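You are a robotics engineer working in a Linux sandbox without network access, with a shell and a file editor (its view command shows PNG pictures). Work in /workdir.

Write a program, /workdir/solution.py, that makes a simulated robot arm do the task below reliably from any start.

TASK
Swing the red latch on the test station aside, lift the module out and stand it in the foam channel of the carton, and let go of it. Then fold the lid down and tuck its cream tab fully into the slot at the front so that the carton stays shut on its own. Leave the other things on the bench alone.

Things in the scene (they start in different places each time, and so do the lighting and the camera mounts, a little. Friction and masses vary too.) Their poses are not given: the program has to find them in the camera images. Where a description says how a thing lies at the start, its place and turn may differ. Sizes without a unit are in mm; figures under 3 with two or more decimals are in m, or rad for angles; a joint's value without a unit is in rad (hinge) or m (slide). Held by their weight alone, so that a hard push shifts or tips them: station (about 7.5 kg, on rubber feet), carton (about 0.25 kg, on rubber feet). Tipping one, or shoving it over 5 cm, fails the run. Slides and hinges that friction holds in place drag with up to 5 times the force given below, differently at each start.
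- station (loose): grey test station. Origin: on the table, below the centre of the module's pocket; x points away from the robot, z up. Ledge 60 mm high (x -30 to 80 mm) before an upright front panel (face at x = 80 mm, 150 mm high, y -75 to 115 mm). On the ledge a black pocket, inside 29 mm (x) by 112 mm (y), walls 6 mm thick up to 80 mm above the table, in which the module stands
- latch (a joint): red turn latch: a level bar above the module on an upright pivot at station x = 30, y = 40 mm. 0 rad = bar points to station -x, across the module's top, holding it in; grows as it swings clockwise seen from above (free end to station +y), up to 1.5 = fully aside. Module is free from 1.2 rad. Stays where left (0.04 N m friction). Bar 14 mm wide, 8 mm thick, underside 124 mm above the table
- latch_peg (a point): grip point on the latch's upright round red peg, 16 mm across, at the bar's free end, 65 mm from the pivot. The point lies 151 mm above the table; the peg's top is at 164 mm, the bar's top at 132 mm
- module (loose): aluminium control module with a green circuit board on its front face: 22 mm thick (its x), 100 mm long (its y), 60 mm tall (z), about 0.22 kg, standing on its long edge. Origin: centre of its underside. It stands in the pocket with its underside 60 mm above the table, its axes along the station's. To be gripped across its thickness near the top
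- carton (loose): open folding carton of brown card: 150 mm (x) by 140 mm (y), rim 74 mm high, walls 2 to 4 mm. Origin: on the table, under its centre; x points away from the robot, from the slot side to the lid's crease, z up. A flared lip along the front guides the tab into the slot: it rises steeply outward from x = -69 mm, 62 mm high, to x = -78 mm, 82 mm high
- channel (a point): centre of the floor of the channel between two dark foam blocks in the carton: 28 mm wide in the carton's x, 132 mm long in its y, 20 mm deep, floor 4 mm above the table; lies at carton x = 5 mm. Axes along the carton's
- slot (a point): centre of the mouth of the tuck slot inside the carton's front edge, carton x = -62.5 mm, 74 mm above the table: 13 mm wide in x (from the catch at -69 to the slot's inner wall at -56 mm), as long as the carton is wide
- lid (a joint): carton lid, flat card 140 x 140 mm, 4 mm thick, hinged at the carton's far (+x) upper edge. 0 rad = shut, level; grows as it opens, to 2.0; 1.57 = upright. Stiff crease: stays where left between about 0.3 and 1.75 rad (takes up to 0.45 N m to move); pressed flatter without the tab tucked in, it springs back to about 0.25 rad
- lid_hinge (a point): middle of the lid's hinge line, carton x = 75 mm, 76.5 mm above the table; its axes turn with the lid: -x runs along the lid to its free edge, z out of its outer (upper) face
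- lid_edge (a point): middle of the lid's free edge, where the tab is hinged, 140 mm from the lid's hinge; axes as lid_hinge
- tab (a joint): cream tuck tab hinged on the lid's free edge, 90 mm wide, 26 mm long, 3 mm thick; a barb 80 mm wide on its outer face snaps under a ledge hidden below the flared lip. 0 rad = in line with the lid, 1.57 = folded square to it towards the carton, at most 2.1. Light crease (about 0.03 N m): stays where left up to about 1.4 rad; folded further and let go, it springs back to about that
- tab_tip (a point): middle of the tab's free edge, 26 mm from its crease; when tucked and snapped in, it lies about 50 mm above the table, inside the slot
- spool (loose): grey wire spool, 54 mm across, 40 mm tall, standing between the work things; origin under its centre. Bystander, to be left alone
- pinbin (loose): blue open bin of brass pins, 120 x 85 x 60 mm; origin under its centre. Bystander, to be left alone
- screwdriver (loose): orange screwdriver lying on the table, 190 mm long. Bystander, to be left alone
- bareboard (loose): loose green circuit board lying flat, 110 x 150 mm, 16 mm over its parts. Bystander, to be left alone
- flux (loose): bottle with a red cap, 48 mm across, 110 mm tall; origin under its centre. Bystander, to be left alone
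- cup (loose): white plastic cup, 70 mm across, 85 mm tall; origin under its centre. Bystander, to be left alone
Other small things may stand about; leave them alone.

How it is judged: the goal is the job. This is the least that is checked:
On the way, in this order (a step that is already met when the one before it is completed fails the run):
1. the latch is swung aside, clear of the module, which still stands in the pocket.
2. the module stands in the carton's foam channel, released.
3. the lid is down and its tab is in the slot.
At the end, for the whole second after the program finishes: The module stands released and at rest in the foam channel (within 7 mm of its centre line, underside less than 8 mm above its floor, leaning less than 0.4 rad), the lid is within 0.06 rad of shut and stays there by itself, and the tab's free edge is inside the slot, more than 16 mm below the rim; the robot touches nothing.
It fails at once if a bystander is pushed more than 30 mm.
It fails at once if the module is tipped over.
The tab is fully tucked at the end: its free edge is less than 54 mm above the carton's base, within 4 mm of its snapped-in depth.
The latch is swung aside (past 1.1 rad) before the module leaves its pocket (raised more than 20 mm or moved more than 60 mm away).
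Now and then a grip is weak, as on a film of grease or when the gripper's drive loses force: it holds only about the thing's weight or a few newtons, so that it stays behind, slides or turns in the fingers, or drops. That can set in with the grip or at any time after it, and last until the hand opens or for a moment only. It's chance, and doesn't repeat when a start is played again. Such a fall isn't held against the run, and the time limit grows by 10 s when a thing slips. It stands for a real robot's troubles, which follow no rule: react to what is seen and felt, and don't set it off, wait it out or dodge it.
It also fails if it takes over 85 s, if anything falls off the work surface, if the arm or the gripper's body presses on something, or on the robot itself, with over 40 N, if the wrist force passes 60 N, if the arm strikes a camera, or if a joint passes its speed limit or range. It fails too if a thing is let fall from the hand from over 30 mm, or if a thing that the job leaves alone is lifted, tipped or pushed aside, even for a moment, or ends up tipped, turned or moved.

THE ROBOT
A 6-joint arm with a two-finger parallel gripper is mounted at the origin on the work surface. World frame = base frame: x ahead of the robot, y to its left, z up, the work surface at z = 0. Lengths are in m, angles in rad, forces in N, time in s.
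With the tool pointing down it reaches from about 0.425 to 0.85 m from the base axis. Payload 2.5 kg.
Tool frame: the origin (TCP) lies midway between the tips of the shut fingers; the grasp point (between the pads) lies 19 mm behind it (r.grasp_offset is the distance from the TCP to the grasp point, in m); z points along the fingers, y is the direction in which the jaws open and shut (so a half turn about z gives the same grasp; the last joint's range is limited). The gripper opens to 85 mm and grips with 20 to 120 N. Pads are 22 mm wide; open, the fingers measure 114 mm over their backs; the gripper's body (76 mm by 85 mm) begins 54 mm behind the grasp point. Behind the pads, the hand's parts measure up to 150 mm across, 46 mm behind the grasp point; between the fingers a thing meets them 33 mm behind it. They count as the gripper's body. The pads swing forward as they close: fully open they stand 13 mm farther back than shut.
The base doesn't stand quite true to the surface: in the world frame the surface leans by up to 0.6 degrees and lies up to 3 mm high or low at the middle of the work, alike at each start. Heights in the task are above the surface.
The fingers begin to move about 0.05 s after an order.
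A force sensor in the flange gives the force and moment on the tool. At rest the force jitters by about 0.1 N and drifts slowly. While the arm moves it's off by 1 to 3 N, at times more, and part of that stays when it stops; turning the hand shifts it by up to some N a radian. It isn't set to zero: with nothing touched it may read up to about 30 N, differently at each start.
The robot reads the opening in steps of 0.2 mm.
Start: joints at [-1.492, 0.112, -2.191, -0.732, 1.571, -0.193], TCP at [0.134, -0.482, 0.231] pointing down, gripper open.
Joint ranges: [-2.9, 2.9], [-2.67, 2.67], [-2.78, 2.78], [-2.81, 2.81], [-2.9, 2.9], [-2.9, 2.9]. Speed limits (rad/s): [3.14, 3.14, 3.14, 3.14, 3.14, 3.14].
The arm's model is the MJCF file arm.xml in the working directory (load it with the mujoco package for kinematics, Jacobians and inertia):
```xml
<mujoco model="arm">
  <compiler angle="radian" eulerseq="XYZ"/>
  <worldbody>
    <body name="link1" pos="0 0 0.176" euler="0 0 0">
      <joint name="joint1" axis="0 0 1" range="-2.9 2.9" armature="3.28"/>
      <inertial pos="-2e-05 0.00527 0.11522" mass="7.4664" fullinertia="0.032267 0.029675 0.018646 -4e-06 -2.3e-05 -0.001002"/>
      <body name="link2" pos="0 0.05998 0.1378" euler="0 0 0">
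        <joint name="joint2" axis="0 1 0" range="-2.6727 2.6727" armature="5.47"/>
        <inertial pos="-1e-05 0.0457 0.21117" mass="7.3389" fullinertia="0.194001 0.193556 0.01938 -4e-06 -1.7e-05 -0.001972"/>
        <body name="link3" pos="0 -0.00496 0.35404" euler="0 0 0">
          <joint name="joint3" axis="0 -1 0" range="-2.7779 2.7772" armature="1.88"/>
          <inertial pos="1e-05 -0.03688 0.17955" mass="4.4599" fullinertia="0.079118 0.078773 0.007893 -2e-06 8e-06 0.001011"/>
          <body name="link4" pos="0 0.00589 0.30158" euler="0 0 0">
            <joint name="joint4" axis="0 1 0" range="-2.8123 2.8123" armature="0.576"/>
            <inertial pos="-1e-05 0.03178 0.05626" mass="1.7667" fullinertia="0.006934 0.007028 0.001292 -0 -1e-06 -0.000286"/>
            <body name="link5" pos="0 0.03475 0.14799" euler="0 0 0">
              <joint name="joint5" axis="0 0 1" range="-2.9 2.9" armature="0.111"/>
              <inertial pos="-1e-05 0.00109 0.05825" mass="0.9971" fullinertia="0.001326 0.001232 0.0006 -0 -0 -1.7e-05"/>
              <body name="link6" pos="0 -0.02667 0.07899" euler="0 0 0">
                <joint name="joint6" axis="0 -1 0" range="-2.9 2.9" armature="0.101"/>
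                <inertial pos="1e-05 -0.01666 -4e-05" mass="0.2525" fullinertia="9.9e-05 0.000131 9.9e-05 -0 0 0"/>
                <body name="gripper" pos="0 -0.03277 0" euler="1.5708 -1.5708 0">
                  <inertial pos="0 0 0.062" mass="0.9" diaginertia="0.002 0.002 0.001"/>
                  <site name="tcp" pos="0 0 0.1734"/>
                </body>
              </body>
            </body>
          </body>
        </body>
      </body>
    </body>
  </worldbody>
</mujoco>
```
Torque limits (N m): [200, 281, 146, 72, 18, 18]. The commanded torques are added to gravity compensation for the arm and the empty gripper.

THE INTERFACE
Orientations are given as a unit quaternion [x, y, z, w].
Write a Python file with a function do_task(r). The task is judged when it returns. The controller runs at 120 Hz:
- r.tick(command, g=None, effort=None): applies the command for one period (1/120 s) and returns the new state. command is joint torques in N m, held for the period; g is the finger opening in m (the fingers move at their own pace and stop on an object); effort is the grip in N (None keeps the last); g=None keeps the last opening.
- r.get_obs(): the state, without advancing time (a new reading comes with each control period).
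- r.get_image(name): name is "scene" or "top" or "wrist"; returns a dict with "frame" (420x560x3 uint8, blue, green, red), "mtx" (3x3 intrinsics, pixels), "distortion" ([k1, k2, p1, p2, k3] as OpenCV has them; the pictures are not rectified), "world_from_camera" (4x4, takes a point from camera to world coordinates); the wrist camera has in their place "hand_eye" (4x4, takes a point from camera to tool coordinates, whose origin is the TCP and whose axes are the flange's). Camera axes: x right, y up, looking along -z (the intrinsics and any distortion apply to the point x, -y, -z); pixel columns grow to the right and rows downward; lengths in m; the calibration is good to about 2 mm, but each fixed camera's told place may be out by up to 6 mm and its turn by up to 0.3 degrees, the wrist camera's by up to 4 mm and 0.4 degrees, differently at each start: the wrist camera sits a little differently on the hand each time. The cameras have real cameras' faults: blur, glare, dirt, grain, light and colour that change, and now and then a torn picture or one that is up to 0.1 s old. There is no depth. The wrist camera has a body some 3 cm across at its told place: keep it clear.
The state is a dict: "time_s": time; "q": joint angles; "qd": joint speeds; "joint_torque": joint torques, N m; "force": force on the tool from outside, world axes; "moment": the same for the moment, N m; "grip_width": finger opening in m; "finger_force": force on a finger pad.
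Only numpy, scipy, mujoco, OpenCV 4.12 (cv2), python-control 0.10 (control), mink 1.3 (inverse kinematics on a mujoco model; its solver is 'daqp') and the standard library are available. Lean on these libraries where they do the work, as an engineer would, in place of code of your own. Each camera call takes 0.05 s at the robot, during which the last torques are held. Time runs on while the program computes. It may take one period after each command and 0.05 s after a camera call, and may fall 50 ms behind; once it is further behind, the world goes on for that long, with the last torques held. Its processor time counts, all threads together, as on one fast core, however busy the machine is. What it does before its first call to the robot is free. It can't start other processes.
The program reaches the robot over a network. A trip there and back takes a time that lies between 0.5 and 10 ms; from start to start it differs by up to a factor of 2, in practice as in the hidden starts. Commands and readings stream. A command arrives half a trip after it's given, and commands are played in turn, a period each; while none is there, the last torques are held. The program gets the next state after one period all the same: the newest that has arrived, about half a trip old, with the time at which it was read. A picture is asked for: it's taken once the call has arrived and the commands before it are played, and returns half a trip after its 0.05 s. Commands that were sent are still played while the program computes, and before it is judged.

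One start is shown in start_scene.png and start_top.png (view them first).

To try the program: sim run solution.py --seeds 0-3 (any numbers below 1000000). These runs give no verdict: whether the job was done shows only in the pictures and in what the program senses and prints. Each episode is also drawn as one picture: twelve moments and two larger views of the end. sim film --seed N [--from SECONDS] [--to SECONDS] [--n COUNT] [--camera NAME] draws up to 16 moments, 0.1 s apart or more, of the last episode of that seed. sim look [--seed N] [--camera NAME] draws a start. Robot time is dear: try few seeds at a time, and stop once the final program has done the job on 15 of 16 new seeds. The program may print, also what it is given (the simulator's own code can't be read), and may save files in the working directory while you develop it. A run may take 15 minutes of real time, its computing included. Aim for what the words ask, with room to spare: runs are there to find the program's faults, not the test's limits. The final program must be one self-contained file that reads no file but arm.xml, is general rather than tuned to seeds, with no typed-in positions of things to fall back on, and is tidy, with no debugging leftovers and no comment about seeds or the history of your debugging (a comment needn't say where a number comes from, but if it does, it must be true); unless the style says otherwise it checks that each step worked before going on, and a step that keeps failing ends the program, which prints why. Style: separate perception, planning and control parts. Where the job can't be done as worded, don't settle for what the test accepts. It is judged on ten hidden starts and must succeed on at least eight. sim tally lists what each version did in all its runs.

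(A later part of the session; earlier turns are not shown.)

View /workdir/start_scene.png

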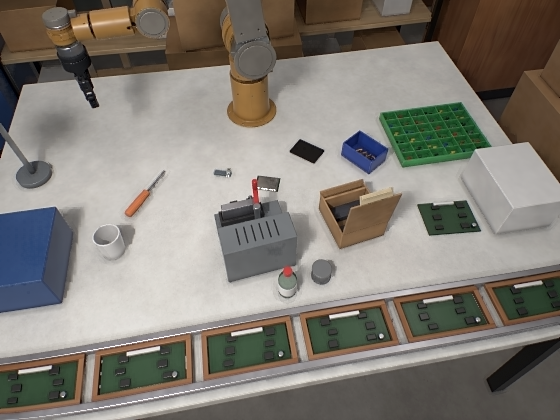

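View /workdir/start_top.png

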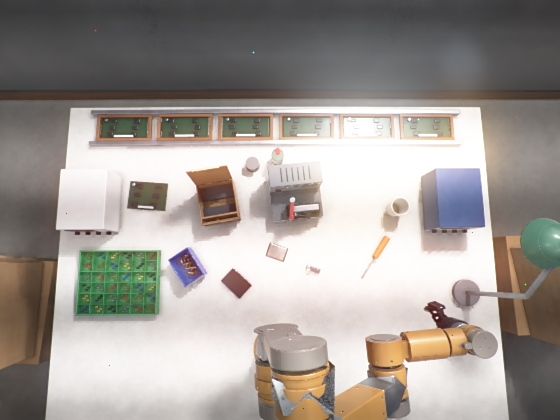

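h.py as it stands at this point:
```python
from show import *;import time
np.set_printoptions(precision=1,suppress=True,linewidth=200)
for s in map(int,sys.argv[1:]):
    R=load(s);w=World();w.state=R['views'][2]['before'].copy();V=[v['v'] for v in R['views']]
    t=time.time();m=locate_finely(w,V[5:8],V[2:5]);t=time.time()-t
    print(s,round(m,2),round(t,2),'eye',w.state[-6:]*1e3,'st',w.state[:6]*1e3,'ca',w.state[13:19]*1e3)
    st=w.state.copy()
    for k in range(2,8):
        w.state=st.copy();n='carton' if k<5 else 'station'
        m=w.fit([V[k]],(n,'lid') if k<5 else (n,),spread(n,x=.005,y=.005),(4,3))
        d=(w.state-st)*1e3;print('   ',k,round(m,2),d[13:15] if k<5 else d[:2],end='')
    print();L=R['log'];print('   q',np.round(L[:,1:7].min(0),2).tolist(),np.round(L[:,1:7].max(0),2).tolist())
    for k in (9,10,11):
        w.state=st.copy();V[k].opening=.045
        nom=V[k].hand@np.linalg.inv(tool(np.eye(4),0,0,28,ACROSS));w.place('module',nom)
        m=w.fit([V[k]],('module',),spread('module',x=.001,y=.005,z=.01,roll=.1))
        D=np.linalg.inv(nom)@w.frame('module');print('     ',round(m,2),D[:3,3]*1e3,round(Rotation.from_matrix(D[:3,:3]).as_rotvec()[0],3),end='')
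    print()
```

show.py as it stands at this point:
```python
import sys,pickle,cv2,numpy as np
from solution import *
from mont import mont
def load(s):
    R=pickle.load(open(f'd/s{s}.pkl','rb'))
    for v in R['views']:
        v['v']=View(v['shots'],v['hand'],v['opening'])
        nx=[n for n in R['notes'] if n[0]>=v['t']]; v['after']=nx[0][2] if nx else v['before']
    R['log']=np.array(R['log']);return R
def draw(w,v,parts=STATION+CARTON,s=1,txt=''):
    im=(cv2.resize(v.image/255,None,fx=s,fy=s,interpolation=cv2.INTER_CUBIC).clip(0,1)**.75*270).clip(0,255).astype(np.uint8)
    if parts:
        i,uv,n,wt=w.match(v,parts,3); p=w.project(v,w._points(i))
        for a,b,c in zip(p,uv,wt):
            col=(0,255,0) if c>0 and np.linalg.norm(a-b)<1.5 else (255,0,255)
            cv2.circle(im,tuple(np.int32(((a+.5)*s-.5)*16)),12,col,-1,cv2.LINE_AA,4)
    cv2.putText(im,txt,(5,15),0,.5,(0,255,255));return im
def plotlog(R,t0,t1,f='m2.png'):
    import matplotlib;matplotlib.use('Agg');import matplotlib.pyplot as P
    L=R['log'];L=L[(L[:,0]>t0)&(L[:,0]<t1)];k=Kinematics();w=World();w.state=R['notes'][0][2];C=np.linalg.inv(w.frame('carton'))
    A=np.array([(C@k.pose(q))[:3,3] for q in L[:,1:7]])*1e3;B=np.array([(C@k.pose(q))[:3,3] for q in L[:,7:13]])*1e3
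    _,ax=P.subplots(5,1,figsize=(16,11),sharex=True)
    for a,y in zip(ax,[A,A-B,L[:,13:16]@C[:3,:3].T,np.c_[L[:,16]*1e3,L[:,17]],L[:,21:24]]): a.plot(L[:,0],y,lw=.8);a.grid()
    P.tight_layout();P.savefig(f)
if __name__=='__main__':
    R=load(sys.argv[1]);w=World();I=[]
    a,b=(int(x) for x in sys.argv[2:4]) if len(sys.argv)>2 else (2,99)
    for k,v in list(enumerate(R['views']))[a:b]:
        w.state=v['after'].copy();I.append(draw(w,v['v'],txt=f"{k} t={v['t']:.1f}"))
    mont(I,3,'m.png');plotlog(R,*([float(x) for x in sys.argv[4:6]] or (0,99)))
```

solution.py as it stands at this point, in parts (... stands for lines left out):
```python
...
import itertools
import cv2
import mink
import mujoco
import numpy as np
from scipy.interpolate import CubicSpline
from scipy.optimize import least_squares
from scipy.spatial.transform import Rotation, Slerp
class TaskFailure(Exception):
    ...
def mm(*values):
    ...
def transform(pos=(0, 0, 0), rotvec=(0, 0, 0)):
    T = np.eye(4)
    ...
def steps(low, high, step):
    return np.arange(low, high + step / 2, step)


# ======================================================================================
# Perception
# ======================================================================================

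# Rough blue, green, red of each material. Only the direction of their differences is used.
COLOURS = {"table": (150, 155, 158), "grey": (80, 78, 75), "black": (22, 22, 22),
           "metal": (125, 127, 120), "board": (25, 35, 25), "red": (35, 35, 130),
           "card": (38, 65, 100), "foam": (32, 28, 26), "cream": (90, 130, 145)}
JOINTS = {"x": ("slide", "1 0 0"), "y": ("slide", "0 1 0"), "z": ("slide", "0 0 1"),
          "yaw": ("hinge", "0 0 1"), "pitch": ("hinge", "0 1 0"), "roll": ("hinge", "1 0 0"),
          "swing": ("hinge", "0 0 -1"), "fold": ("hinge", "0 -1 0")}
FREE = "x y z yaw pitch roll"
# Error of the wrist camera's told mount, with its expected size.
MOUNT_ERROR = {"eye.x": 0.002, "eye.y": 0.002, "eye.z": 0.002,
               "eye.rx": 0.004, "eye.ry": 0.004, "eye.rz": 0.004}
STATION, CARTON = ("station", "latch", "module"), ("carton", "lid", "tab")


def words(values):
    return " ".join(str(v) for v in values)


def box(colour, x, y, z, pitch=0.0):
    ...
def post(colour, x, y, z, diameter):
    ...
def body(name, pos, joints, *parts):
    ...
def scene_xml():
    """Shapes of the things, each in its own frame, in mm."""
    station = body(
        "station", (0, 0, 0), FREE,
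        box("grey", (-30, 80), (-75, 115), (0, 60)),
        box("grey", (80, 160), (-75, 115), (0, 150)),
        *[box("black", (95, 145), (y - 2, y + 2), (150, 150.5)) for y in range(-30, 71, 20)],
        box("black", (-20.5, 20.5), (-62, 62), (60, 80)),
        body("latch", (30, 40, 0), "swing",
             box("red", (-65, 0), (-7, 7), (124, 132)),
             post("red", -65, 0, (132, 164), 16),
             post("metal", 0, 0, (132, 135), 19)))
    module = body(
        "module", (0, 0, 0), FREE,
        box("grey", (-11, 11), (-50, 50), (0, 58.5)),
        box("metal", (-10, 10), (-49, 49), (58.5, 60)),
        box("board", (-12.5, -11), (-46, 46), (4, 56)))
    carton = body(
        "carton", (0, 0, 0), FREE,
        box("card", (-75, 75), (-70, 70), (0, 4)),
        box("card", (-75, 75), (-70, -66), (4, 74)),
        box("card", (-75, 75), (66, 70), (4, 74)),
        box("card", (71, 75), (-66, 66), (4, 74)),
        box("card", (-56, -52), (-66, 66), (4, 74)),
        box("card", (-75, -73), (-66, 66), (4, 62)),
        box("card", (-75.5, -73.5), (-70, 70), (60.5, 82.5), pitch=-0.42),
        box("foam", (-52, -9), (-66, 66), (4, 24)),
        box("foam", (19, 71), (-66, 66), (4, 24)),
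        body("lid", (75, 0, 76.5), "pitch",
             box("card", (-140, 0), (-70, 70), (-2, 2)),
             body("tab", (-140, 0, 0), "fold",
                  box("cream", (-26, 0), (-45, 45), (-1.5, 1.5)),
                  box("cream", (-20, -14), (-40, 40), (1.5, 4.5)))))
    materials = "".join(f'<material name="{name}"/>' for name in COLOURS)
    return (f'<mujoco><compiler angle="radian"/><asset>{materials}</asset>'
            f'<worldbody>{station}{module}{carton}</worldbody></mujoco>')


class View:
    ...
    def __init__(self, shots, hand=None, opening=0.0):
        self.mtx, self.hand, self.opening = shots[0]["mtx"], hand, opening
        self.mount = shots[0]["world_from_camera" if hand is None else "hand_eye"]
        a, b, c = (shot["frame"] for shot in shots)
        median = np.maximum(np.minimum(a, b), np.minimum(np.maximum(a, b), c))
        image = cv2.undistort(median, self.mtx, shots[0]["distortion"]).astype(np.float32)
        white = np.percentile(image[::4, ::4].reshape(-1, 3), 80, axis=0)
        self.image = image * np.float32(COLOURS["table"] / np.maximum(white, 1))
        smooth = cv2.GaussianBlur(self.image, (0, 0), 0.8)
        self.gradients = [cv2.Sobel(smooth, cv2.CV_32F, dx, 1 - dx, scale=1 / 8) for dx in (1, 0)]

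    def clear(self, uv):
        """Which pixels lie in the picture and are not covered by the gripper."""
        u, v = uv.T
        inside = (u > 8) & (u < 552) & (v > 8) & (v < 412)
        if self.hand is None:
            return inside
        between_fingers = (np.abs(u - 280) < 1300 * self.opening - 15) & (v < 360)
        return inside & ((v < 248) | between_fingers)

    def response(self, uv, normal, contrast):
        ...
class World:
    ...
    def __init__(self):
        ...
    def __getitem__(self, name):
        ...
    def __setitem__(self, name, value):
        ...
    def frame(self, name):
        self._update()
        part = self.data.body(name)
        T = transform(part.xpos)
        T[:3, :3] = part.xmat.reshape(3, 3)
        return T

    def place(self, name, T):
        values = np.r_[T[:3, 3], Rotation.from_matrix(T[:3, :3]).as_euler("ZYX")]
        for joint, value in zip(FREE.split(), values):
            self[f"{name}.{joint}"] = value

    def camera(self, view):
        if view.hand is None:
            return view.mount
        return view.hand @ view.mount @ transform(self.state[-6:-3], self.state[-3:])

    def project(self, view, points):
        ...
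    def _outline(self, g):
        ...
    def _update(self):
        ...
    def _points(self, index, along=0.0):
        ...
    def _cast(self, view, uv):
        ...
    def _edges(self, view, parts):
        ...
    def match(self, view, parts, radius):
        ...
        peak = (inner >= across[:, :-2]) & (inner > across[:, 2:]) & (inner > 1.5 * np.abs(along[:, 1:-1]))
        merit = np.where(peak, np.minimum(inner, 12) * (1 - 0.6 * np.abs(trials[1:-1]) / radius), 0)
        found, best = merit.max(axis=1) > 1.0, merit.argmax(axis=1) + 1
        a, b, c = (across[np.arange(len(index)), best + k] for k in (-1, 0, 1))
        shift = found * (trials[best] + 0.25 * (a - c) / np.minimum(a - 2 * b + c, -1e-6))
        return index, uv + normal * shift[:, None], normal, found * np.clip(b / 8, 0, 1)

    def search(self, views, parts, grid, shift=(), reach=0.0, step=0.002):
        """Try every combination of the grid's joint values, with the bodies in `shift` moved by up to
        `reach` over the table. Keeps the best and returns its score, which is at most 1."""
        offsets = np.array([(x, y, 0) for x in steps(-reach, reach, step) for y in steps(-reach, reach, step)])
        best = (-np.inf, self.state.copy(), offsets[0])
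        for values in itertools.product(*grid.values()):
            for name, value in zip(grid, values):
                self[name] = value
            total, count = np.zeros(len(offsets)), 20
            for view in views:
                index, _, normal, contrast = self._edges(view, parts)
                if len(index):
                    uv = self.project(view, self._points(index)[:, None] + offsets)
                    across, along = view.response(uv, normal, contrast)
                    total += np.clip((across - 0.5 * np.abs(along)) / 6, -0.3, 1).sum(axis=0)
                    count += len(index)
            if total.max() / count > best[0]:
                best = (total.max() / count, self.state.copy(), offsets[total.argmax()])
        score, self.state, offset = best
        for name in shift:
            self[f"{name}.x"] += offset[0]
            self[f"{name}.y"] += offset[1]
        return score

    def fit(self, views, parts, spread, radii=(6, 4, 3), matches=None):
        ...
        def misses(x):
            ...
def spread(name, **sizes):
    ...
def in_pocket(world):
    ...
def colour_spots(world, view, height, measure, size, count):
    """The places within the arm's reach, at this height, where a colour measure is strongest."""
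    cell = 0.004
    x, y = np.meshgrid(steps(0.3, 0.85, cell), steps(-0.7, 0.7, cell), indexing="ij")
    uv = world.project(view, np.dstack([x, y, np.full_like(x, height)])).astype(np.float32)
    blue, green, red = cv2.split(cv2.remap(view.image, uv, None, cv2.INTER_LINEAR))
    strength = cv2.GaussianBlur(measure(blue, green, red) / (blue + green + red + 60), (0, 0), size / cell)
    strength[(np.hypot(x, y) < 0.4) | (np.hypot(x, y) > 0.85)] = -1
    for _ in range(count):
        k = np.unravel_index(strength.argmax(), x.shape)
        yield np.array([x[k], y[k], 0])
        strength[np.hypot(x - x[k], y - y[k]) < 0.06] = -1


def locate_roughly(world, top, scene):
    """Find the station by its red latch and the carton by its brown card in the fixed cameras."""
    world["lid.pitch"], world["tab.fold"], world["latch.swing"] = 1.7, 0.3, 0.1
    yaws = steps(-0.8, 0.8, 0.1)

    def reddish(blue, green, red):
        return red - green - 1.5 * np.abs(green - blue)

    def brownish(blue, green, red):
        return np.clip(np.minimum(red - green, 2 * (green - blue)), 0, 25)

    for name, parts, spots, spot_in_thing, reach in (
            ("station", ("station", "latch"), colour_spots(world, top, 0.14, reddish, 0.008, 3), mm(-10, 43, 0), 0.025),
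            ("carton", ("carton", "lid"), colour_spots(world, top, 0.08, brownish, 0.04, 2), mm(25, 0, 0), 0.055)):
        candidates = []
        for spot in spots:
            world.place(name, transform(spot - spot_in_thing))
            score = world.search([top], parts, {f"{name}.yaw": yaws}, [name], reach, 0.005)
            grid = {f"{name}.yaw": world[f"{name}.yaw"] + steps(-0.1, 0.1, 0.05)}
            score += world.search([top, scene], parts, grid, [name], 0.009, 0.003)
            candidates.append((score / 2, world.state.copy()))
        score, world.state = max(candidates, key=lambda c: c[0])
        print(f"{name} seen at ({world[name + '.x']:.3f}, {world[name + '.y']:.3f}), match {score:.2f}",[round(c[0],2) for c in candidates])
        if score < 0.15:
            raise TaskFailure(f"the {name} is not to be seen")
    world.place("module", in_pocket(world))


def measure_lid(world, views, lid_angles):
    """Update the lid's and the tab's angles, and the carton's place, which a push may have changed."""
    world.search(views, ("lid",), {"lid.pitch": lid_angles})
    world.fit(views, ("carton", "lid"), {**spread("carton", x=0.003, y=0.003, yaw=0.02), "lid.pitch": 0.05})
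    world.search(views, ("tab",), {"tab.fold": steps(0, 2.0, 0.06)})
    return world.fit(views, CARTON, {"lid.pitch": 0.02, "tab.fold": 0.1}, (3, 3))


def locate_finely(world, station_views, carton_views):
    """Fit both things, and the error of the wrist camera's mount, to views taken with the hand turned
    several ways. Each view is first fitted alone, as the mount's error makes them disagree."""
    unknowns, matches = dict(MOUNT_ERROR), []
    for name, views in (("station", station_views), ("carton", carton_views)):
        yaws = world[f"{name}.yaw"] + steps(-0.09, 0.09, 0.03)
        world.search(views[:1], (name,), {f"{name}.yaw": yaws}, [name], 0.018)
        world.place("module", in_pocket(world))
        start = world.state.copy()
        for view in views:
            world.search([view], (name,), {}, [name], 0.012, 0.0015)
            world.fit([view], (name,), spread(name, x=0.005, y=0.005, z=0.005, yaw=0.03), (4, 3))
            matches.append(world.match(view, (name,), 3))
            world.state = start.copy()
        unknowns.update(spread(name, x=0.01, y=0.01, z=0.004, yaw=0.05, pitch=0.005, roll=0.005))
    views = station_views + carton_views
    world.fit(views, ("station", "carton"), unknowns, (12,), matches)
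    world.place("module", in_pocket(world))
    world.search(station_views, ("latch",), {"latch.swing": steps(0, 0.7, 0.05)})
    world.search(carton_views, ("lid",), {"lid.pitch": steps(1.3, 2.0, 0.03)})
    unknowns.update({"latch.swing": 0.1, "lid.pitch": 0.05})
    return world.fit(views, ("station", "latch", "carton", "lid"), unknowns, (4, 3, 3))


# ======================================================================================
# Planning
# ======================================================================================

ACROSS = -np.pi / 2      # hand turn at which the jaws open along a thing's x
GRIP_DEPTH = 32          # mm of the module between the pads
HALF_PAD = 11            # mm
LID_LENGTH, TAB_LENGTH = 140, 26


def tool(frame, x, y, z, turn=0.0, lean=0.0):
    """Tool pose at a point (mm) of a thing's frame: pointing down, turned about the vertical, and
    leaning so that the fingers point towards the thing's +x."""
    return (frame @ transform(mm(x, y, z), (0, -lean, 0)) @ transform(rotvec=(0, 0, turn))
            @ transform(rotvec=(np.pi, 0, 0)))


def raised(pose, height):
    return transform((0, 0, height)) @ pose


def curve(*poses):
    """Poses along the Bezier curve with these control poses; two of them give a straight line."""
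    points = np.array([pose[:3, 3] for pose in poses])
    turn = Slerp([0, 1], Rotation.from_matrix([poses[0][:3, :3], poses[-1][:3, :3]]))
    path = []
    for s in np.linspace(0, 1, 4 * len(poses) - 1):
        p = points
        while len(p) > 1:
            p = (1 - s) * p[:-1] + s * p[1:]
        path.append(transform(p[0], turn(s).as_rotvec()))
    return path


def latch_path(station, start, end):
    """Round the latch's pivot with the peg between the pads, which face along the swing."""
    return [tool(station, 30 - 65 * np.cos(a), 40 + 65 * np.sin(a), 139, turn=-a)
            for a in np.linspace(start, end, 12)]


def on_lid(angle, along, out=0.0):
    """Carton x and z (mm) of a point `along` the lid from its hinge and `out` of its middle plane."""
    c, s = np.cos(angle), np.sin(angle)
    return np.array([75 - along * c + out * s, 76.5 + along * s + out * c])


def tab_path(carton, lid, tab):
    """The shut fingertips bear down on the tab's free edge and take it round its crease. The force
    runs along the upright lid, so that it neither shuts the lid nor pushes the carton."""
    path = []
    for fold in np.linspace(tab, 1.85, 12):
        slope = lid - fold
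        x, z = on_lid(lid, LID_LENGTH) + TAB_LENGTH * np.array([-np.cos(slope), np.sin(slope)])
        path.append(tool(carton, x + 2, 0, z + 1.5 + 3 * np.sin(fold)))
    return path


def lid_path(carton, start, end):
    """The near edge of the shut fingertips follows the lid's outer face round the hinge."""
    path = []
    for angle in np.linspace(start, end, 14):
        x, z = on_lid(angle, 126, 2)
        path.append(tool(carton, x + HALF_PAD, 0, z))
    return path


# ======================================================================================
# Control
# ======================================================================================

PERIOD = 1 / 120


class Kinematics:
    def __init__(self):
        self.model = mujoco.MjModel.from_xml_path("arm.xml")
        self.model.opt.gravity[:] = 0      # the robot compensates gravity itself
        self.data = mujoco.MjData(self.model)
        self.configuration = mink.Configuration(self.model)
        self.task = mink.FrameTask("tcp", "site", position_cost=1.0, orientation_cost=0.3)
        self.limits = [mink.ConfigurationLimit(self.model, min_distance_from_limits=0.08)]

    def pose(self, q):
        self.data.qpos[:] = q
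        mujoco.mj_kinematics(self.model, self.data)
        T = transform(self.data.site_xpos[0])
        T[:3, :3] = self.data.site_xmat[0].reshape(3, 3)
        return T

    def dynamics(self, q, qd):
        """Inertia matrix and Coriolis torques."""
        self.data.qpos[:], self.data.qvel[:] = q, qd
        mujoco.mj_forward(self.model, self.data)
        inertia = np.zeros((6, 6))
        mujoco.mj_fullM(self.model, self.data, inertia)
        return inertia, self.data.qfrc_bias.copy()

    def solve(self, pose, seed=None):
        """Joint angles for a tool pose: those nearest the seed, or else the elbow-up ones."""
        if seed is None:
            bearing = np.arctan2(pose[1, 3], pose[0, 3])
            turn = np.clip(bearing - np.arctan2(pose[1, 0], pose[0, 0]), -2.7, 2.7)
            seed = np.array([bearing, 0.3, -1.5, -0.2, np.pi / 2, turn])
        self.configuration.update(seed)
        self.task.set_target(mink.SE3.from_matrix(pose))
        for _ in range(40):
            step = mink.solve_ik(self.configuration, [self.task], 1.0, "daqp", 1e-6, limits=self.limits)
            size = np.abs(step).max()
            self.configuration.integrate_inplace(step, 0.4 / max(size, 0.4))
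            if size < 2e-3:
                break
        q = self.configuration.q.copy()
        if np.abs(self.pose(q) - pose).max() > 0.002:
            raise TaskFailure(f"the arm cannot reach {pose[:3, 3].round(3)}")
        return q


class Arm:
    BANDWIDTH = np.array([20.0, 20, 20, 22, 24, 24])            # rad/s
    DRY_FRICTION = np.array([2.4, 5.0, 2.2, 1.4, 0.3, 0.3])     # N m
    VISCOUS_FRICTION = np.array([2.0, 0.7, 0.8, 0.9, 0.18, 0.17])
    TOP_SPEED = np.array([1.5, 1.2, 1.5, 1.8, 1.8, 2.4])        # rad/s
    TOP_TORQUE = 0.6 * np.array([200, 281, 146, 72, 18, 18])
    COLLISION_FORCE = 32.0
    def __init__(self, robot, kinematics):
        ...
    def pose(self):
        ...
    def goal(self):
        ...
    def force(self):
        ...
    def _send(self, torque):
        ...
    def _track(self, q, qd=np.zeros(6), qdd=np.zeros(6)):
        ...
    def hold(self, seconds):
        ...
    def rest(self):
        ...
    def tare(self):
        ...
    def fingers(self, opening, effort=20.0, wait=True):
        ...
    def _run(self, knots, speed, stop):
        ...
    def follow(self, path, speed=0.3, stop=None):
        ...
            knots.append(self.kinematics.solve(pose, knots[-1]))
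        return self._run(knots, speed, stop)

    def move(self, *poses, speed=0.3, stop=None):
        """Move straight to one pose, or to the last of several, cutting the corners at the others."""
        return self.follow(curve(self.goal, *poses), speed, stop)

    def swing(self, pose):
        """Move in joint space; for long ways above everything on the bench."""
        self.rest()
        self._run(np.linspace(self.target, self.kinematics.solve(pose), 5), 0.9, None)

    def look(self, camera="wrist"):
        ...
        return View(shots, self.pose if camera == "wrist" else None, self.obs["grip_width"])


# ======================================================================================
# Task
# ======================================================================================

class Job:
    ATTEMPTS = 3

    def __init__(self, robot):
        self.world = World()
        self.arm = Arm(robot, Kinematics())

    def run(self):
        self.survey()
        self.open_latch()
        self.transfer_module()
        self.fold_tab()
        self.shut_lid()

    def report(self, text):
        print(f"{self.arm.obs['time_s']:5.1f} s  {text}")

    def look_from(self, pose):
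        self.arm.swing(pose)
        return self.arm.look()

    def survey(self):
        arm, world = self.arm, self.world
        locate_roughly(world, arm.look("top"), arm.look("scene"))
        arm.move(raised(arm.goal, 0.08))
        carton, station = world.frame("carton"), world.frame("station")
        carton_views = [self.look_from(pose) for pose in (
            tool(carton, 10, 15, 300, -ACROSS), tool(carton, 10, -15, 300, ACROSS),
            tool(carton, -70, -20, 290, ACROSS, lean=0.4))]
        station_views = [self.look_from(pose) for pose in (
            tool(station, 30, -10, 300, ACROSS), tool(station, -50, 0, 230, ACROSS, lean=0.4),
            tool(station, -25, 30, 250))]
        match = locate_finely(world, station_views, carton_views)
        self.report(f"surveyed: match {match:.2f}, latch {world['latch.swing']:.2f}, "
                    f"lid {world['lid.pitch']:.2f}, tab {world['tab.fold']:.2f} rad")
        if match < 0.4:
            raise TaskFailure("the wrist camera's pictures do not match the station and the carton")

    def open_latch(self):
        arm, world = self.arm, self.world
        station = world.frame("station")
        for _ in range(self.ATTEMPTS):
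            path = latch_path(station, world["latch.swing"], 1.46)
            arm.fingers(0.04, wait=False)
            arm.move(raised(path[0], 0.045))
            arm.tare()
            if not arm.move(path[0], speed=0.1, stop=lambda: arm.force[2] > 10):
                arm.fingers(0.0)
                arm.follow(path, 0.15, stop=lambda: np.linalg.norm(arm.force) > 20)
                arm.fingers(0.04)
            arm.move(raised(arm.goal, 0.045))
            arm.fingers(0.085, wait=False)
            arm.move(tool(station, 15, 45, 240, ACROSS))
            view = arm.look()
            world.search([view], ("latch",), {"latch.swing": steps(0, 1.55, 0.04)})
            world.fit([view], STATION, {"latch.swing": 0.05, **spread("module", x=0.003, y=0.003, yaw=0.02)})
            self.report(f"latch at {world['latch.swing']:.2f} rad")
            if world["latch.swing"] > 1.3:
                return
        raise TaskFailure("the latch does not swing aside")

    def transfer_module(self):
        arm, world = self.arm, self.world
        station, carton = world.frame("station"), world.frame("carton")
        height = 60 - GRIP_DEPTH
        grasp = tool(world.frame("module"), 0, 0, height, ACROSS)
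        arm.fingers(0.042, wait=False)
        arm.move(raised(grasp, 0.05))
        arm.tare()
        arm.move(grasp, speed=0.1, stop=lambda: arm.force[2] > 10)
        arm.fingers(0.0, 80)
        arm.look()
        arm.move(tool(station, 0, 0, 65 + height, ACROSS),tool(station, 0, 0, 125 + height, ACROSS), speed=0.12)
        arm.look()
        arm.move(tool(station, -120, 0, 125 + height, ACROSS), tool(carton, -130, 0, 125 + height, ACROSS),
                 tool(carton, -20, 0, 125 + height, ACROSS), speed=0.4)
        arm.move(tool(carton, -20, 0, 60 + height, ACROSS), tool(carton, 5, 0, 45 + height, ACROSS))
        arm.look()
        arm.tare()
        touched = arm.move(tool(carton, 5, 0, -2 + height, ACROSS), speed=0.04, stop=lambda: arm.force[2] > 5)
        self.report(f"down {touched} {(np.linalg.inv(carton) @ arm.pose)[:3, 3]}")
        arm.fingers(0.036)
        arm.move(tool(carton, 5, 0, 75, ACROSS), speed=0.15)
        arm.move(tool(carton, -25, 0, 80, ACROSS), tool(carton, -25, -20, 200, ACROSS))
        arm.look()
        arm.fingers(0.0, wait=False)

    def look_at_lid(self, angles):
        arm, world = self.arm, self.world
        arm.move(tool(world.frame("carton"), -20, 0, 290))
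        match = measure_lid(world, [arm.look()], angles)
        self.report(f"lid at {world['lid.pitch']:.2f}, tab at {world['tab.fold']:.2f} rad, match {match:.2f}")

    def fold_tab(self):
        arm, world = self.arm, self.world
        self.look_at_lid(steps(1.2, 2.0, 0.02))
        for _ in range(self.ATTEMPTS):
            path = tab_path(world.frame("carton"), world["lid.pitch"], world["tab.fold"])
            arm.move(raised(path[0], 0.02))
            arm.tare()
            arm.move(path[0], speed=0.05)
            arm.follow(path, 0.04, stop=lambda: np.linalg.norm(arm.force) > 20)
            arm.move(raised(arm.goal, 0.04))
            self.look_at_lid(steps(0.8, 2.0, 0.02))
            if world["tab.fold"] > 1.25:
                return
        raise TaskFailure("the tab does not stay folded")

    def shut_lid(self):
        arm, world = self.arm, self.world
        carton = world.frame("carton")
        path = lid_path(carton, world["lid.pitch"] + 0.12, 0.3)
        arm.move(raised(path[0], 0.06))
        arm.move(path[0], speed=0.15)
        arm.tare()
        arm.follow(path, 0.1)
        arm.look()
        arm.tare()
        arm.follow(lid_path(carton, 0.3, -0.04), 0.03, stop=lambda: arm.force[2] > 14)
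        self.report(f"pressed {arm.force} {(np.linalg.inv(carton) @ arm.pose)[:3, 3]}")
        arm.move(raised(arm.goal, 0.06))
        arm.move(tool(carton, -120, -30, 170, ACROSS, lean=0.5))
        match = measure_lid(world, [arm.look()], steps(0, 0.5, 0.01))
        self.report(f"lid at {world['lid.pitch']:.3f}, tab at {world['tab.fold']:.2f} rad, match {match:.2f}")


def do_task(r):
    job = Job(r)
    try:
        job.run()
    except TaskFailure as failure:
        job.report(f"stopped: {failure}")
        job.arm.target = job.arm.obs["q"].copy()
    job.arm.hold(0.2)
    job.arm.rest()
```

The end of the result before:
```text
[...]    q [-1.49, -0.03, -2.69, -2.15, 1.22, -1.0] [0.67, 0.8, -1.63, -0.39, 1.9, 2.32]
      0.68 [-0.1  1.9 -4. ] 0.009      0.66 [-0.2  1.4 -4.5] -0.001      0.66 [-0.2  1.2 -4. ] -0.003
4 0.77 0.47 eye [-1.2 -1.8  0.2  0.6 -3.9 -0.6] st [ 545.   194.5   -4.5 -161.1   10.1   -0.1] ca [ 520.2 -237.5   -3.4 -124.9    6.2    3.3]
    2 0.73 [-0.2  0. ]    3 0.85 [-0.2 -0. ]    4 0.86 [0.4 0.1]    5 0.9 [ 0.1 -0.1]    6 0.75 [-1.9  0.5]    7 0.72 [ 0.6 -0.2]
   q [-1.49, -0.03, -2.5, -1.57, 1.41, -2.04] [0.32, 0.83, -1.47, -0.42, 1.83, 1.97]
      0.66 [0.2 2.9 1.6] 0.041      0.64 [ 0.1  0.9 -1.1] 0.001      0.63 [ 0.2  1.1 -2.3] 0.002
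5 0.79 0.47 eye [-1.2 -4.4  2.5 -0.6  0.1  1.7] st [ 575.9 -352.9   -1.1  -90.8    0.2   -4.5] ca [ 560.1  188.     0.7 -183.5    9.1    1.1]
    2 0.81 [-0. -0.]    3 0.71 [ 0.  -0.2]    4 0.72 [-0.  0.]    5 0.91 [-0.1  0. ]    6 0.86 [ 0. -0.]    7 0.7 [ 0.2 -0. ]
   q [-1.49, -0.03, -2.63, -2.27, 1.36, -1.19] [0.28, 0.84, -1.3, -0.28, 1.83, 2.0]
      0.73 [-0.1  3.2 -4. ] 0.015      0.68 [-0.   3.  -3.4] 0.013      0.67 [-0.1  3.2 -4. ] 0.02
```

```bash
cd /workdir; python - <<'E'
s=open('solution.py').read()
def rep(a,b,n=1):
    global s
    assert s.count(a)>=1,a
    s=s.replace(a,b)
def between(a,b,new):
    global s
    i=s.index(a);j=s.index(b,i) if b else len(s);s=s[:i]+new+s[j:]
rep('FREE = "x y z yaw pitch roll"\n','')
rep('"station", (0, 0, 0), FREE','"station", (0, 0, 0), "x y yaw"')
rep('"carton", (0, 0, 0), FREE','"carton", (0, 0, 0), "x y yaw"')
rep('"module", (0, 0, 0), FREE','"module", (0, 0, 0), "x y z yaw pitch roll"')
rep('''    materials = "".join''','''    table = body("table", (0, 0, 0), "z pitch roll", '<inertial pos="0 0 0" mass="1" diaginertia="1 1 1"/>',
                 station, module, carton)
    materials = "".join''')
rep('{station}{module}{carton}','{table}')
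rep('''STATION, CARTON = ("station", "latch", "module"), ("carton", "lid", "tab")\n''','')
between('    def place(self','    def camera(','''    def place_module(self, T):
        T = np.linalg.inv(self.frame("table")) @ T
        values = np.r_[T[:3, 3], Rotation.from_matrix(T[:3, :3]).as_euler("ZYX")]
        for joint, value in zip(("x", "y", "z", "yaw", "pitch", "roll"), values):
            self[f"module.{joint}"] = value

    def module_in(self, name):
        """The module's pose in the frame of another thing."""
        return np.linalg.inv(self.frame(name)) @ self.frame("module")

''')
rep('world.place("module", ','world.place_module(')
rep('''        self.mtx, self.hand, self.opening = shots[0]["mtx"], hand, opening
''','''        self.mtx, self.hand = shots[0]["mtx"], hand
        self.gap = 1300 * opening - 15      # half width, in pixels, of the free strip between the fingers
''')
rep('''        between_fingers = (np.abs(u - 280) < 1300 * self.opening - 15) & (v < 360)''','''        between_fingers = (np.abs(u - 280) < self.gap) & (v < 360)''')
rep('yield np.array([x[k], y[k], 0])','yield np.array([x[k], y[k]])')
between('    for name, parts, spots, spot_in_thing','def locate_finely','''    # For each thing: its parts, likely spots, where such a spot lies on it, and how far off that may be.
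    things = ((("station", "latch"), colour_spots(world, top, 0.14, reddish, 0.008, 3), mm(-10, 43), 0.025),
              (("carton", "lid"), colour_spots(world, top, 0.08, brownish, 0.04, 2), mm(25, 0), 0.055))
    for parts, spots, spot_on_thing, reach in things:
        name, candidates = parts[0], []
        for spot in spots:
            world[f"{name}.x"], world[f"{name}.y"] = spot - spot_on_thing
            world.search([top], parts, {f"{name}.yaw": steps(-0.8, 0.8, 0.1)}, name, reach, 0.005)
            yaws = world[f"{name}.yaw"] + steps(-0.1, 0.1, 0.05)
            score = world.search([top, scene], parts, {f"{name}.yaw": yaws}, name, 0.009, 0.003)
            candidates.append((score, world.state.copy()))
        score, world.state = max(candidates, key=lambda candidate: candidate[0])
        if score < 0.2:
            raise TaskFailure(f"the fixed cameras do not show the {name}")
    world.place_module(in_pocket(world))


''')
rep('    yaws = steps(-0.8, 0.8, 0.1)\n','')
rep('shift=(), reach=0.0','shift=None, reach=0.0')
rep('with the bodies in `shift` moved','with the thing named by `shift` moved')
rep('''        """Try every combination of the grid's joint values, with the thing named by `shift` moved by up to
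        `reach` over the table. Keeps''','''        """Try every combination of the grid's joint values, with the thing named by `shift` moved by
        up to `reach` over the table. Keeps''')
rep('''        for name in shift:
            self[f"{name}.x"] += offset[0]
            self[f"{name}.y"] += offset[1]''','''        if shift:
            self[f"{shift}.x"] += offset[0]
            self[f"{shift}.y"] += offset[1]''')
rep('''        offsets = np.array([(x, y, 0) for x in steps(-reach, reach, step) for y in steps(-reach, reach, step)])''',
'''        offsets = np.array([(x, y, 0) for x, y in itertools.product(steps(-reach, reach, step), repeat=2)])''')
rep('[name], 0.018','name, 0.018');rep('[name], 0.012','name, 0.012')
rep('unknowns, matches = dict(MOUNT_ERROR), []','unknowns, matches = {**MOUNT_ERROR, **spread("table", z=0.005, pitch=0.006, roll=0.006)}, []')
rep('''spread(name, x=0.005, y=0.005, z=0.005, yaw=0.03), (4, 3))''','''{**spread(name, x=0.005, y=0.005, yaw=0.03), "table.z": 0.005}, (4, 3))''')
rep('x=0.01, y=0.01, z=0.004, yaw=0.05, pitch=0.005, roll=0.005','x=0.01, y=0.01, yaw=0.05')
rep('''"lid"), unknowns, (4, 3, 3))

''','''"lid"), unknowns, (4, 3, 3))


def measure_latch(world, view):
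    """Update the latch's angle and the module's place in its pocket."""
    world.search([view], ("latch",), {"latch.swing": steps(0, 1.55, 0.04)})
    world.fit([view], ("latch", "module"), {"latch.swing": 0.05, **spread("module", x=0.003, y=0.003, yaw=0.02)})


def has_slipped(world, view, expected):
    """Whether the held module has slid or turned away from where the grip should have it."""
    view.gap = 45      # the module's top lies in front of the fingers
    world.place_module(expected)
    match = world.fit([view], ("module",), spread("module", x=0.003, y=0.005, z=0.01, roll=0.1))
    slip = np.linalg.inv(expected) @ world.frame("module")
    return match < 0.35 or np.linalg.norm(slip[:3, 3]) > 0.011 or abs(slip[2, 1]) > 0.12


def locate_module(world, views, heights, reach, turn):
    """Seek the module, standing at one of these heights, around its believed place and turn.
    Returns whether it was found."""
    world["module.pitch"] = world["module.roll"] = 0.0
    grid = {"module.z": heights, "module.yaw": world["module.yaw"] + steps(-turn, turn, 0.08)}
    world.search(views, ("module",), grid, "module", reach, 0.003)
    return world.fit(views, ("module",), spread("module", x=0.004, y=0.004, z=0.004, yaw=0.05), (4, 3, 3)) > 0.4


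def is_seated(world):
    pose = world.module_in("carton")
    return abs(pose[0, 3] - 0.005) < 0.006 and abs(pose[1, 3]) < 0.02 and pose[2, 3] < 0.011


def measure_lid(world, view, angles):
    """Update the lid's and the tab's angles, and the carton's place, which a push may have changed."""
    world.search([view], ("carton",), {}, "carton", 0.008)
    world.search([view], ("lid",), {"lid.pitch": angles})
    unknowns = {**spread("carton", x=0.003, y=0.003, yaw=0.02), "lid.pitch": 0.05}
    if world.fit([view], ("carton", "lid"), unknowns) < 0.35:
        raise TaskFailure("the carton does not look as expected")
    world.search([view], ("tab",), {"tab.fold": steps(0, 2.0, 0.06)})
    world.fit([view], ("tab",), {"tab.fold": 0.1}, (3, 3))

''')
between('GRIP_DEPTH =','def tool(','''GRIP_HEIGHT = 28         # mm from the module's underside up to the fingertips
CARRY_HEIGHT = 120       # mm under the carried module: it clears the lip even if it slides to the fingertips
CHANNEL_X, CHANNEL_FLOOR = 5, 4
LID_LENGTH, HALF_PAD = 140, 11
TAB_CORNERS = np.array([(26, 1.5), (17, 5.5)])      # free edge and barb: mm along the tab and out of it


''')
between('def latch_path','def on_lid','''def holding(frame, x, y, underside):
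    """Tool pose that holds the module with the middle of its underside at this point (mm) of a frame."""
    return tool(frame, x, y, underside + GRIP_HEIGHT, ACROSS)


def held_module(hand):
    return hand @ np.linalg.inv(holding(np.eye(4), 0, 0, 0))


def latch_path(station, start, end):
    """Round the latch's pivot with the peg between the pads, which face along the swing."""
    return [tool(station, 30 - 65 * np.cos(a), 40 + 65 * np.sin(a), 139, turn=-a)
            for a in np.linspace(start, end, 12)]


def carry_path(start, station, carton, from_station):
    """Level way to a point over the carton. It passes in front of the latch and the lid, and bows
    outward in the middle where it would otherwise come too near the robot's base."""
    side = np.sign(carton[1, 3] - start[1, 3])
    leave = [holding(station, -80, y, CARRY_HEIGHT) for y in (0, side * 120, side * 200)] if from_station else []
    arrive = [holding(carton, x, y, CARRY_HEIGHT) for x, y in ((-40, -side * 110), (-20, 0))]
    middle = arrive[0].copy()
    middle[:3, 3] = ([start, *leave][-1][:3, 3] + arrive[0][:3, 3]) / 2
    middle[0, 3] = max(middle[0, 3], 0.5)
    return curve(start, *leave, middle, *arrive)


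''')
between('def tab_path','def lid_path','''def tab_path(carton, lid, tab):
    """The shut fingertips bear down on the tab's free edge and take it round its crease. The force
    runs along the upright lid, so that it neither shuts the lid nor pushes the carton. The free edge
    tends to slide towards the crease's side of the fingertips, so it starts near their other side."""
    crease, path = on_lid(lid, LID_LENGTH), []
    for fold, lag in zip(np.linspace(tab, 1.85, 12), np.linspace(7, 3, 12)):
        c, s = np.cos(lid - fold), np.sin(lid - fold)
        x = crease[0] - TAB_CORNERS[0, 0] * c + lag
        path.append(tool(carton, x, 0, crease[1] + (TAB_CORNERS @ (s, c)).max() - 1.5))
    return path


''')
rep('COLLISION_FORCE = 32.0','COLLISION_FORCE = 36.0')
rep('''    def swing(''','''    def lower(self, pose, speed, limit):
        """Move down to a pose. Returns whether a push of `limit` N from below stopped it early."""
        return self.move(pose, speed=speed, stop=lambda: self.force[2] > limit)

    def swing(''')
between('class Job:',None,'''class Job:
    ATTEMPTS = 3

    def __init__(self, robot):
        self.world = World()
        self.arm = Arm(robot, Kinematics())

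    def run(self):
        self.survey()
        self.open_latch()
        self.transfer_module()
        self.fold_tab()
        self.shut_lid()

    def report(self, text):
        print(f"{self.arm.obs['time_s']:5.1f} s  {text}")

    def look_from(self, pose):
        self.arm.swing(pose)
        return self.arm.look()

    def survey(self):
        arm, world = self.arm, self.world
        locate_roughly(world, arm.look("top"), arm.look("scene"))
        arm.move(raised(arm.goal, 0.08))
        for _ in range(2):
            carton, station = world.frame("carton"), world.frame("station")
            carton_views = [self.look_from(pose) for pose in (
                tool(carton, 10, 15, 300, -ACROSS), tool(carton, 10, -15, 300, ACROSS),
                tool(carton, -55, -20, 300, ACROSS, lean=0.35))]
            station_views = [self.look_from(pose) for pose in (
                tool(station, 30, -10, 300, ACROSS), tool(station, -25, 0, 260, ACROSS, lean=0.33),
                tool(station, -25, 30, 250))]
            match = locate_finely(world, station_views, carton_views)
            self.report(f"station and carton located, {match:.0%} of their edges confirmed")
            if match > 0.5:
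                return
            arm.move(raised(arm.goal, 0.06))
        raise TaskFailure("the wrist camera's pictures do not match the station and the carton")

    def open_latch(self):
        arm, world = self.arm, self.world
        station = world.frame("station")
        for _ in range(self.ATTEMPTS):
            path = latch_path(station, world["latch.swing"], 1.46)
            arm.fingers(0.04, wait=False)
            arm.move(raised(path[0], 0.045))
            arm.tare()
            if not arm.lower(path[0], 0.1, 10):
                arm.fingers(0.0)
                arm.follow(path, 0.15, stop=lambda: np.linalg.norm(arm.force) > 20)
                arm.fingers(0.04)
            arm.move(raised(arm.goal, 0.045))
            arm.fingers(0.085, wait=False)
            arm.move(tool(station, 15, 45, 240, ACROSS))
            measure_latch(world, arm.look())
            self.report(f"latch at {world['latch.swing']:.2f} rad")
            if world["latch.swing"] > 1.3:
                return
        raise TaskFailure("the latch does not swing aside")

    def transfer_module(self):
        for attempt in range(self.ATTEMPTS + 1):
            if self.pick(fussy=attempt < 2) and self.carry():
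                self.lower_into_channel()
            self.let_go()
            self.find_module()
            if is_seated(self.world):
                self.report("module stands in the channel")
                return
        raise TaskFailure("the module could not be stood in the channel")

    def hand_is_empty(self):
        return self.arm.obs["grip_width"] < 0.015

    def pick(self, fussy):
        """Grip the module and lift it to carrying height. A module that slips on the way is set back
        down; if not `fussy`, only when the fingers feel it. Returns whether it is held."""
        arm, world = self.arm, self.world
        station = world.frame("station")
        grasp = holding(world.frame("module"), 0, 0, 0)
        if self.module_at_station():
            top = holding(station, 0, 0, CARRY_HEIGHT)
        else:
            top = raised(grasp, CARRY_HEIGHT / 1000 - world["module.z"])
        arm.fingers(0.042, wait=False)
        arm.move(raised(grasp, 0.12), raised(grasp, 0.05))
        arm.tare()
        if arm.lower(grasp, 0.1, 10):
            self.report("the fingers met something on the way down to the module")
            return False
        arm.fingers(0.0, effort=80)
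        if self.hand_is_empty():
            self.report("the fingers closed on nothing")
            return False

        def weak():
            return self.hand_is_empty() or arm.obs["finger_force"] < 20

        def snagged():
            return arm.force[2] < -15

        foot = raised(top, grasp[2, 3] - top[2, 3] + 0.005)
        stopped = arm.move(foot, top, speed=0.12, stop=lambda: weak() or snagged())
        if not stopped and not (fussy and has_slipped(world, arm.look(), held_module(arm.pose))) and not weak():
            return True
        self.report("the grip did not hold during the lift")
        if not self.hand_is_empty():
            arm.move(foot, grasp, speed=0.08, stop=lambda: arm.force[2] > 6 or self.hand_is_empty())
        world.place_module(held_module(grasp))
        return False

    def module_at_station(self):
        return np.linalg.norm(self.world.module_in("station")[:2, 3]) < 0.06

    def carry(self):
        arm, world = self.arm, self.world
        path = carry_path(arm.goal, world.frame("station"), world.frame("carton"), self.module_at_station())
        dropped_at = []

        def watch():
            if self.hand_is_empty() and not dropped_at:
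                dropped_at.append(arm.pose)

        arm.follow(path, 0.4, stop=watch)
        if dropped_at:
            self.report("the module fell out of the fingers")
            world.place_module(held_module(dropped_at[0]))
        return not dropped_at

    def lower_into_channel(self):
        """Go down until the module stands on something, which is early if it has slid in the fingers."""
        arm, carton = self.arm, self.world.frame("carton")
        seat = holding(carton, CHANNEL_X, 0, CHANNEL_FLOOR)
        above = holding(carton, -20, 0, 75), holding(carton, CHANNEL_X, 0, 62)
        arm.move(*above, speed=0.2, stop=lambda: arm.force[2] > 10 or self.hand_is_empty())
        arm.tare()
        for limit in (6, 12):
            arm.move(raised(seat, -0.004), speed=0.06, stop=lambda: arm.force[2] > limit or self.hand_is_empty())
            short = arm.pose[2, 3] - seat[2, 3]
            if short < 0.004 or self.hand_is_empty():
                break
        else:
            if short > 0.036:
                raise TaskFailure("the module is caught on the carton above the channel")
        self.report(f"module set down {1000 * short:+.1f} mm from the expected height")
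        self.world.place_module(held_module(seat))

    def let_go(self):
        """Open the fingers and withdraw upward, keeping away from the lid and the station's panel."""
        arm = self.arm
        arm.fingers(0.036)
        arm.move(raised(arm.goal, 0.045), speed=0.15)
        back = transform((-0.025, 0, 0.01)) @ arm.goal
        arm.move(back, raised(back, 0.28 - back[2, 3]))

    def find_module(self):
        """Look for the module, from two sides, round the place where it left the hand."""
        arm, world = self.arm, self.world
        spot = world.frame("module")
        spot[2, 3] = 0
        arm.fingers(0.085, wait=False)
        views = [self.look_from(tool(spot, 0, 0, 290, turn)) for turn in (ACROSS, -0.4)]
        if self.module_at_station():
            heights = [0.06]
        elif np.linalg.norm(world.module_in("carton")[:2, 3]) < 0.08:
            heights = [0.004, 0.024]
        else:
            heights = [0.0]
        guess = world.state.copy()
        for reach, turn in ((0.012, 0.08), (0.09, 0.8)):
            if locate_module(world, views, heights, reach, turn):
                return
            world.state = guess.copy()
        raise TaskFailure("the module is not to be seen standing upright")

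    def check_lid(self, pose, angles):
        self.arm.move(pose)
        measure_lid(self.world, self.arm.look(), angles)

    def fold_tab(self):
        arm, world = self.arm, self.world
        arm.fingers(0.0, wait=False)
        for attempt in range(self.ATTEMPTS + 1):
            self.check_lid(tool(world.frame("carton"), -5, 0, 290), steps(1.0, 2.0, 0.02))
            self.report(f"lid at {world['lid.pitch']:.2f} rad, tab at {world['tab.fold']:.2f} rad")
            if world["tab.fold"] > 1.3:
                return
            if attempt < self.ATTEMPTS:
                path = tab_path(world.frame("carton"), world["lid.pitch"], world["tab.fold"])
                arm.move(raised(path[0], 0.015))
                arm.tare()
                if not arm.lower(path[0], 0.05, 15):
                    arm.follow(path, 0.04, stop=lambda: np.linalg.norm(arm.force) > 20)
                arm.move(transform((-0.01, 0, 0.04)) @ arm.goal)
        raise TaskFailure("the tab does not stay folded")

    def shut_lid(self):
        arm, world = self.arm, self.world
        for press in (15, 24, 24):
            carton = world.frame("carton")
            start = max(world["lid.pitch"], 0.3) + 0.12
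            path = lid_path(carton, start, 0.3)
            arm.move(raised(path[0], 0.06))
            arm.move(path[0], speed=0.15)
            arm.tare()
            if not arm.follow(path, 0.1, stop=lambda: np.linalg.norm(arm.force) > 15):
                arm.follow(lid_path(carton, 0.3, -0.04), 0.03, stop=lambda: arm.force[2] > press)
            arm.move(raised(arm.goal, 0.06))
            self.check_lid(tool(carton, -55, -35, 210, ACROSS, lean=0.15), steps(0, 0.7, 0.015))
            self.report(f"lid at {world['lid.pitch']:.3f} rad when let go")
            # The crease springs the lid open again unless the barb has caught.
            if world["lid.pitch"] < 0.03:
                return
        raise TaskFailure("the tab does not snap into the slot")


def do_task(r):
    job = Job(r)
    try:
        job.run()
        job.report("done")
    except TaskFailure as failure:
        job.report(f"stopped: {failure}")
        job.arm.target = job.arm.obs["q"].copy()
    job.arm.hold(0.2)
    job.arm.rest()
''')
open('solution.py','w').write(s)
E
sed -i "s/parts=STATION+CARTON/parts=('station','latch','module','carton','lid','tab')/" show.py
cat > h.py <<'E'
from show import *;import time
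np.set_printoptions(precision=1,suppress=True,linewidth=200)
truez={1:.15,2:-.3,3:1.4,4:-1.9,5:.06}
for s in range(1,6):
    R=load(s);w=World();V=[v['v'] for v in R['views']]
    locate_roughly(w,V[0],V[1]);m=locate_finely(w,V[5:8],V[2:5])
    print(s,round(m,2),'eye',w.state[-6:]*1e3,'table',w.state[:3]*1e3,'ca',w.frame('carton')[:3,3]*1e3,truez[s],'st',w.frame('station')[:3,3]*1e3)
    measure_latch(w,V[8]);print('   latch',w['latch.swing'],w.module_in('station')[:3,3]*1e3,[has_slipped(w,V[k],held_module(V[k].hand)) for k in (9,10,11)])
    w.place_module(w.frame('carton')@transform(mm(5,0,4)));print('   ',locate_module(w,V[12:14],[.004,.024],.012,.08),w.module_in('carton')[:3,3]*1e3,is_seated(w), w.fit(V[12:14],('module',),{'module.x':1e-4},(3,)))
    measure_lid(w,V[13],steps(1,2,.02));print('   ',w['lid.pitch'],w['tab.fold'],w.frame('carton')[:3,3]*1e3)
# carry path clearances
rng=np.random.default_rng(0);out=[]
for _ in range(3000):
    sg=rng.choice([-1,1]);P=[]
    for q in (sg,-sg):
        r,a=rng.uniform(.49,.7),q*rng.uniform(.15,.65);P.append(transform((r*np.cos(a),r*np.sin(a),0),(0,0,rng.uniform(-.35,.35))))
    S,C=P
    if abs(S[1,3]-C[1,3])<.29: continue
    path=carry_path(holding(S,0,0,120),S,C,True)
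    cs=1;cl=1
    for T in path:
        M=np.linalg.inv(S)@held_module(T);pts=np.array([M@[x,y,0,1] for x in(-.011,.011) for y in np.linspace(-.05,.05,9)])[:,:2]
        for lo,hi in(((.017,.03),(.04,.115)),((.07,-.075),(.16,.115))): cs=min(cs,np.linalg.norm(np.maximum(0,np.maximum(lo-pts,pts-hi)),axis=1).min())
        M=np.linalg.inv(C)@held_module(T);pts=np.array([M@[x,y,0,1] for x in(-.067,.067) for y in(-.03,0,.03)])[:,:2]
        cl=min(cl,np.linalg.norm(np.maximum(0,np.maximum((.06,-.07)-pts,pts-(.12,.07))),axis=1).min())
    out.append((min(np.hypot(*T[:2,3]) for T in path),cs,cl))
print(np.percentile(out,[0,1,10,50],axis=0)*1e3)
E
OMP_NUM_THREADS=1 python h.py
```

```text
1 0.85 eye [ 2.5  0.6  1.   0.2 -0.8 -3.8] table [-0.7  0.2  1.4] ca [614.1 182.8  -0.6] 0.15 st [ 579.8 -319.    -1.3]
   latch 1.4674392670078025 [-1.   2.1 60. ] [np.False_, np.False_, np.False_]
    True [5.8 0.2 5.2] True 0.6979591836734694
    1.622561074838211 0.35220369311008654 [613.7 183.   -0.6]
2 0.8 eye [-0.8  1.9  1.8 -0.4  1.8  0.3] table [-0.1  2.   2.5] ca [571.9 111.3  -1. ] -0.3 st [ 423.4 -273.4   -1.7]
   latch 1.4661919111198856 [ 0.5 -0.5 60. ] [np.False_, np.False_, np.False_]
    True [6.  0.4 4.5] True 0.6666666666666666
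    1.719836994670554 0.41360767299904927 [572.3 111.5  -1. ]
3 0.77 eye [-0.5 -0.5  0.2 -0.2 -2.3 -1.5] table [ 5.  10.1  1.6] ca [457.4 303.    0.9] 1.4 st [ 500.2 -318.7   -0.5]
   latch 1.4531030095669877 [-0.9 -1.6 60. ] [np.False_, np.False_, np.False_]
    True [5.9 1.1 4.5] True 0.68359375
    1.6735950406450084 0.4924317386954437 [457.4 303.3   0.9]
4 0.77 eye [-1.1 -2.7  1.2  2.4 -3.7 -0.9] table [1.4 8.6 0. ] ca [ 519.9 -237.8   -3.1] -1.9 st [545.2 194.3  -3.3]
   latch 1.4630106375074696 [ 0.1  2.  60. ] [np.False_, np.False_, np.False_]
    True [4.8 0.5 5.6] True 0.6928838951310862
    1.7099762391351168 0.32592004654681533 [ 519.6 -237.6   -3.1]
5 0.78 eye [-1.7 -3.7  2.7 -2.4 -1.  -0.6] table [1.9 3.8 0.4] ca [560.2 187.9  -0.2] 0.06 st [ 575.7 -352.6   -0.4]
   latch 1.4732197520127783 [ 1.1  1.  60. ] [np.False_, np.False_, np.False_]
    True [6.4 4.6 6. ] True 0.7076923076923077
    1.705312474372398 0.5166853592504745 [560.1 188.1  -0.2]
[[356.6   2.2   0. ]
 [384.2   6.    0. ]
 [414.    6.    2.3]
 [471.    6.   13. ]]
```

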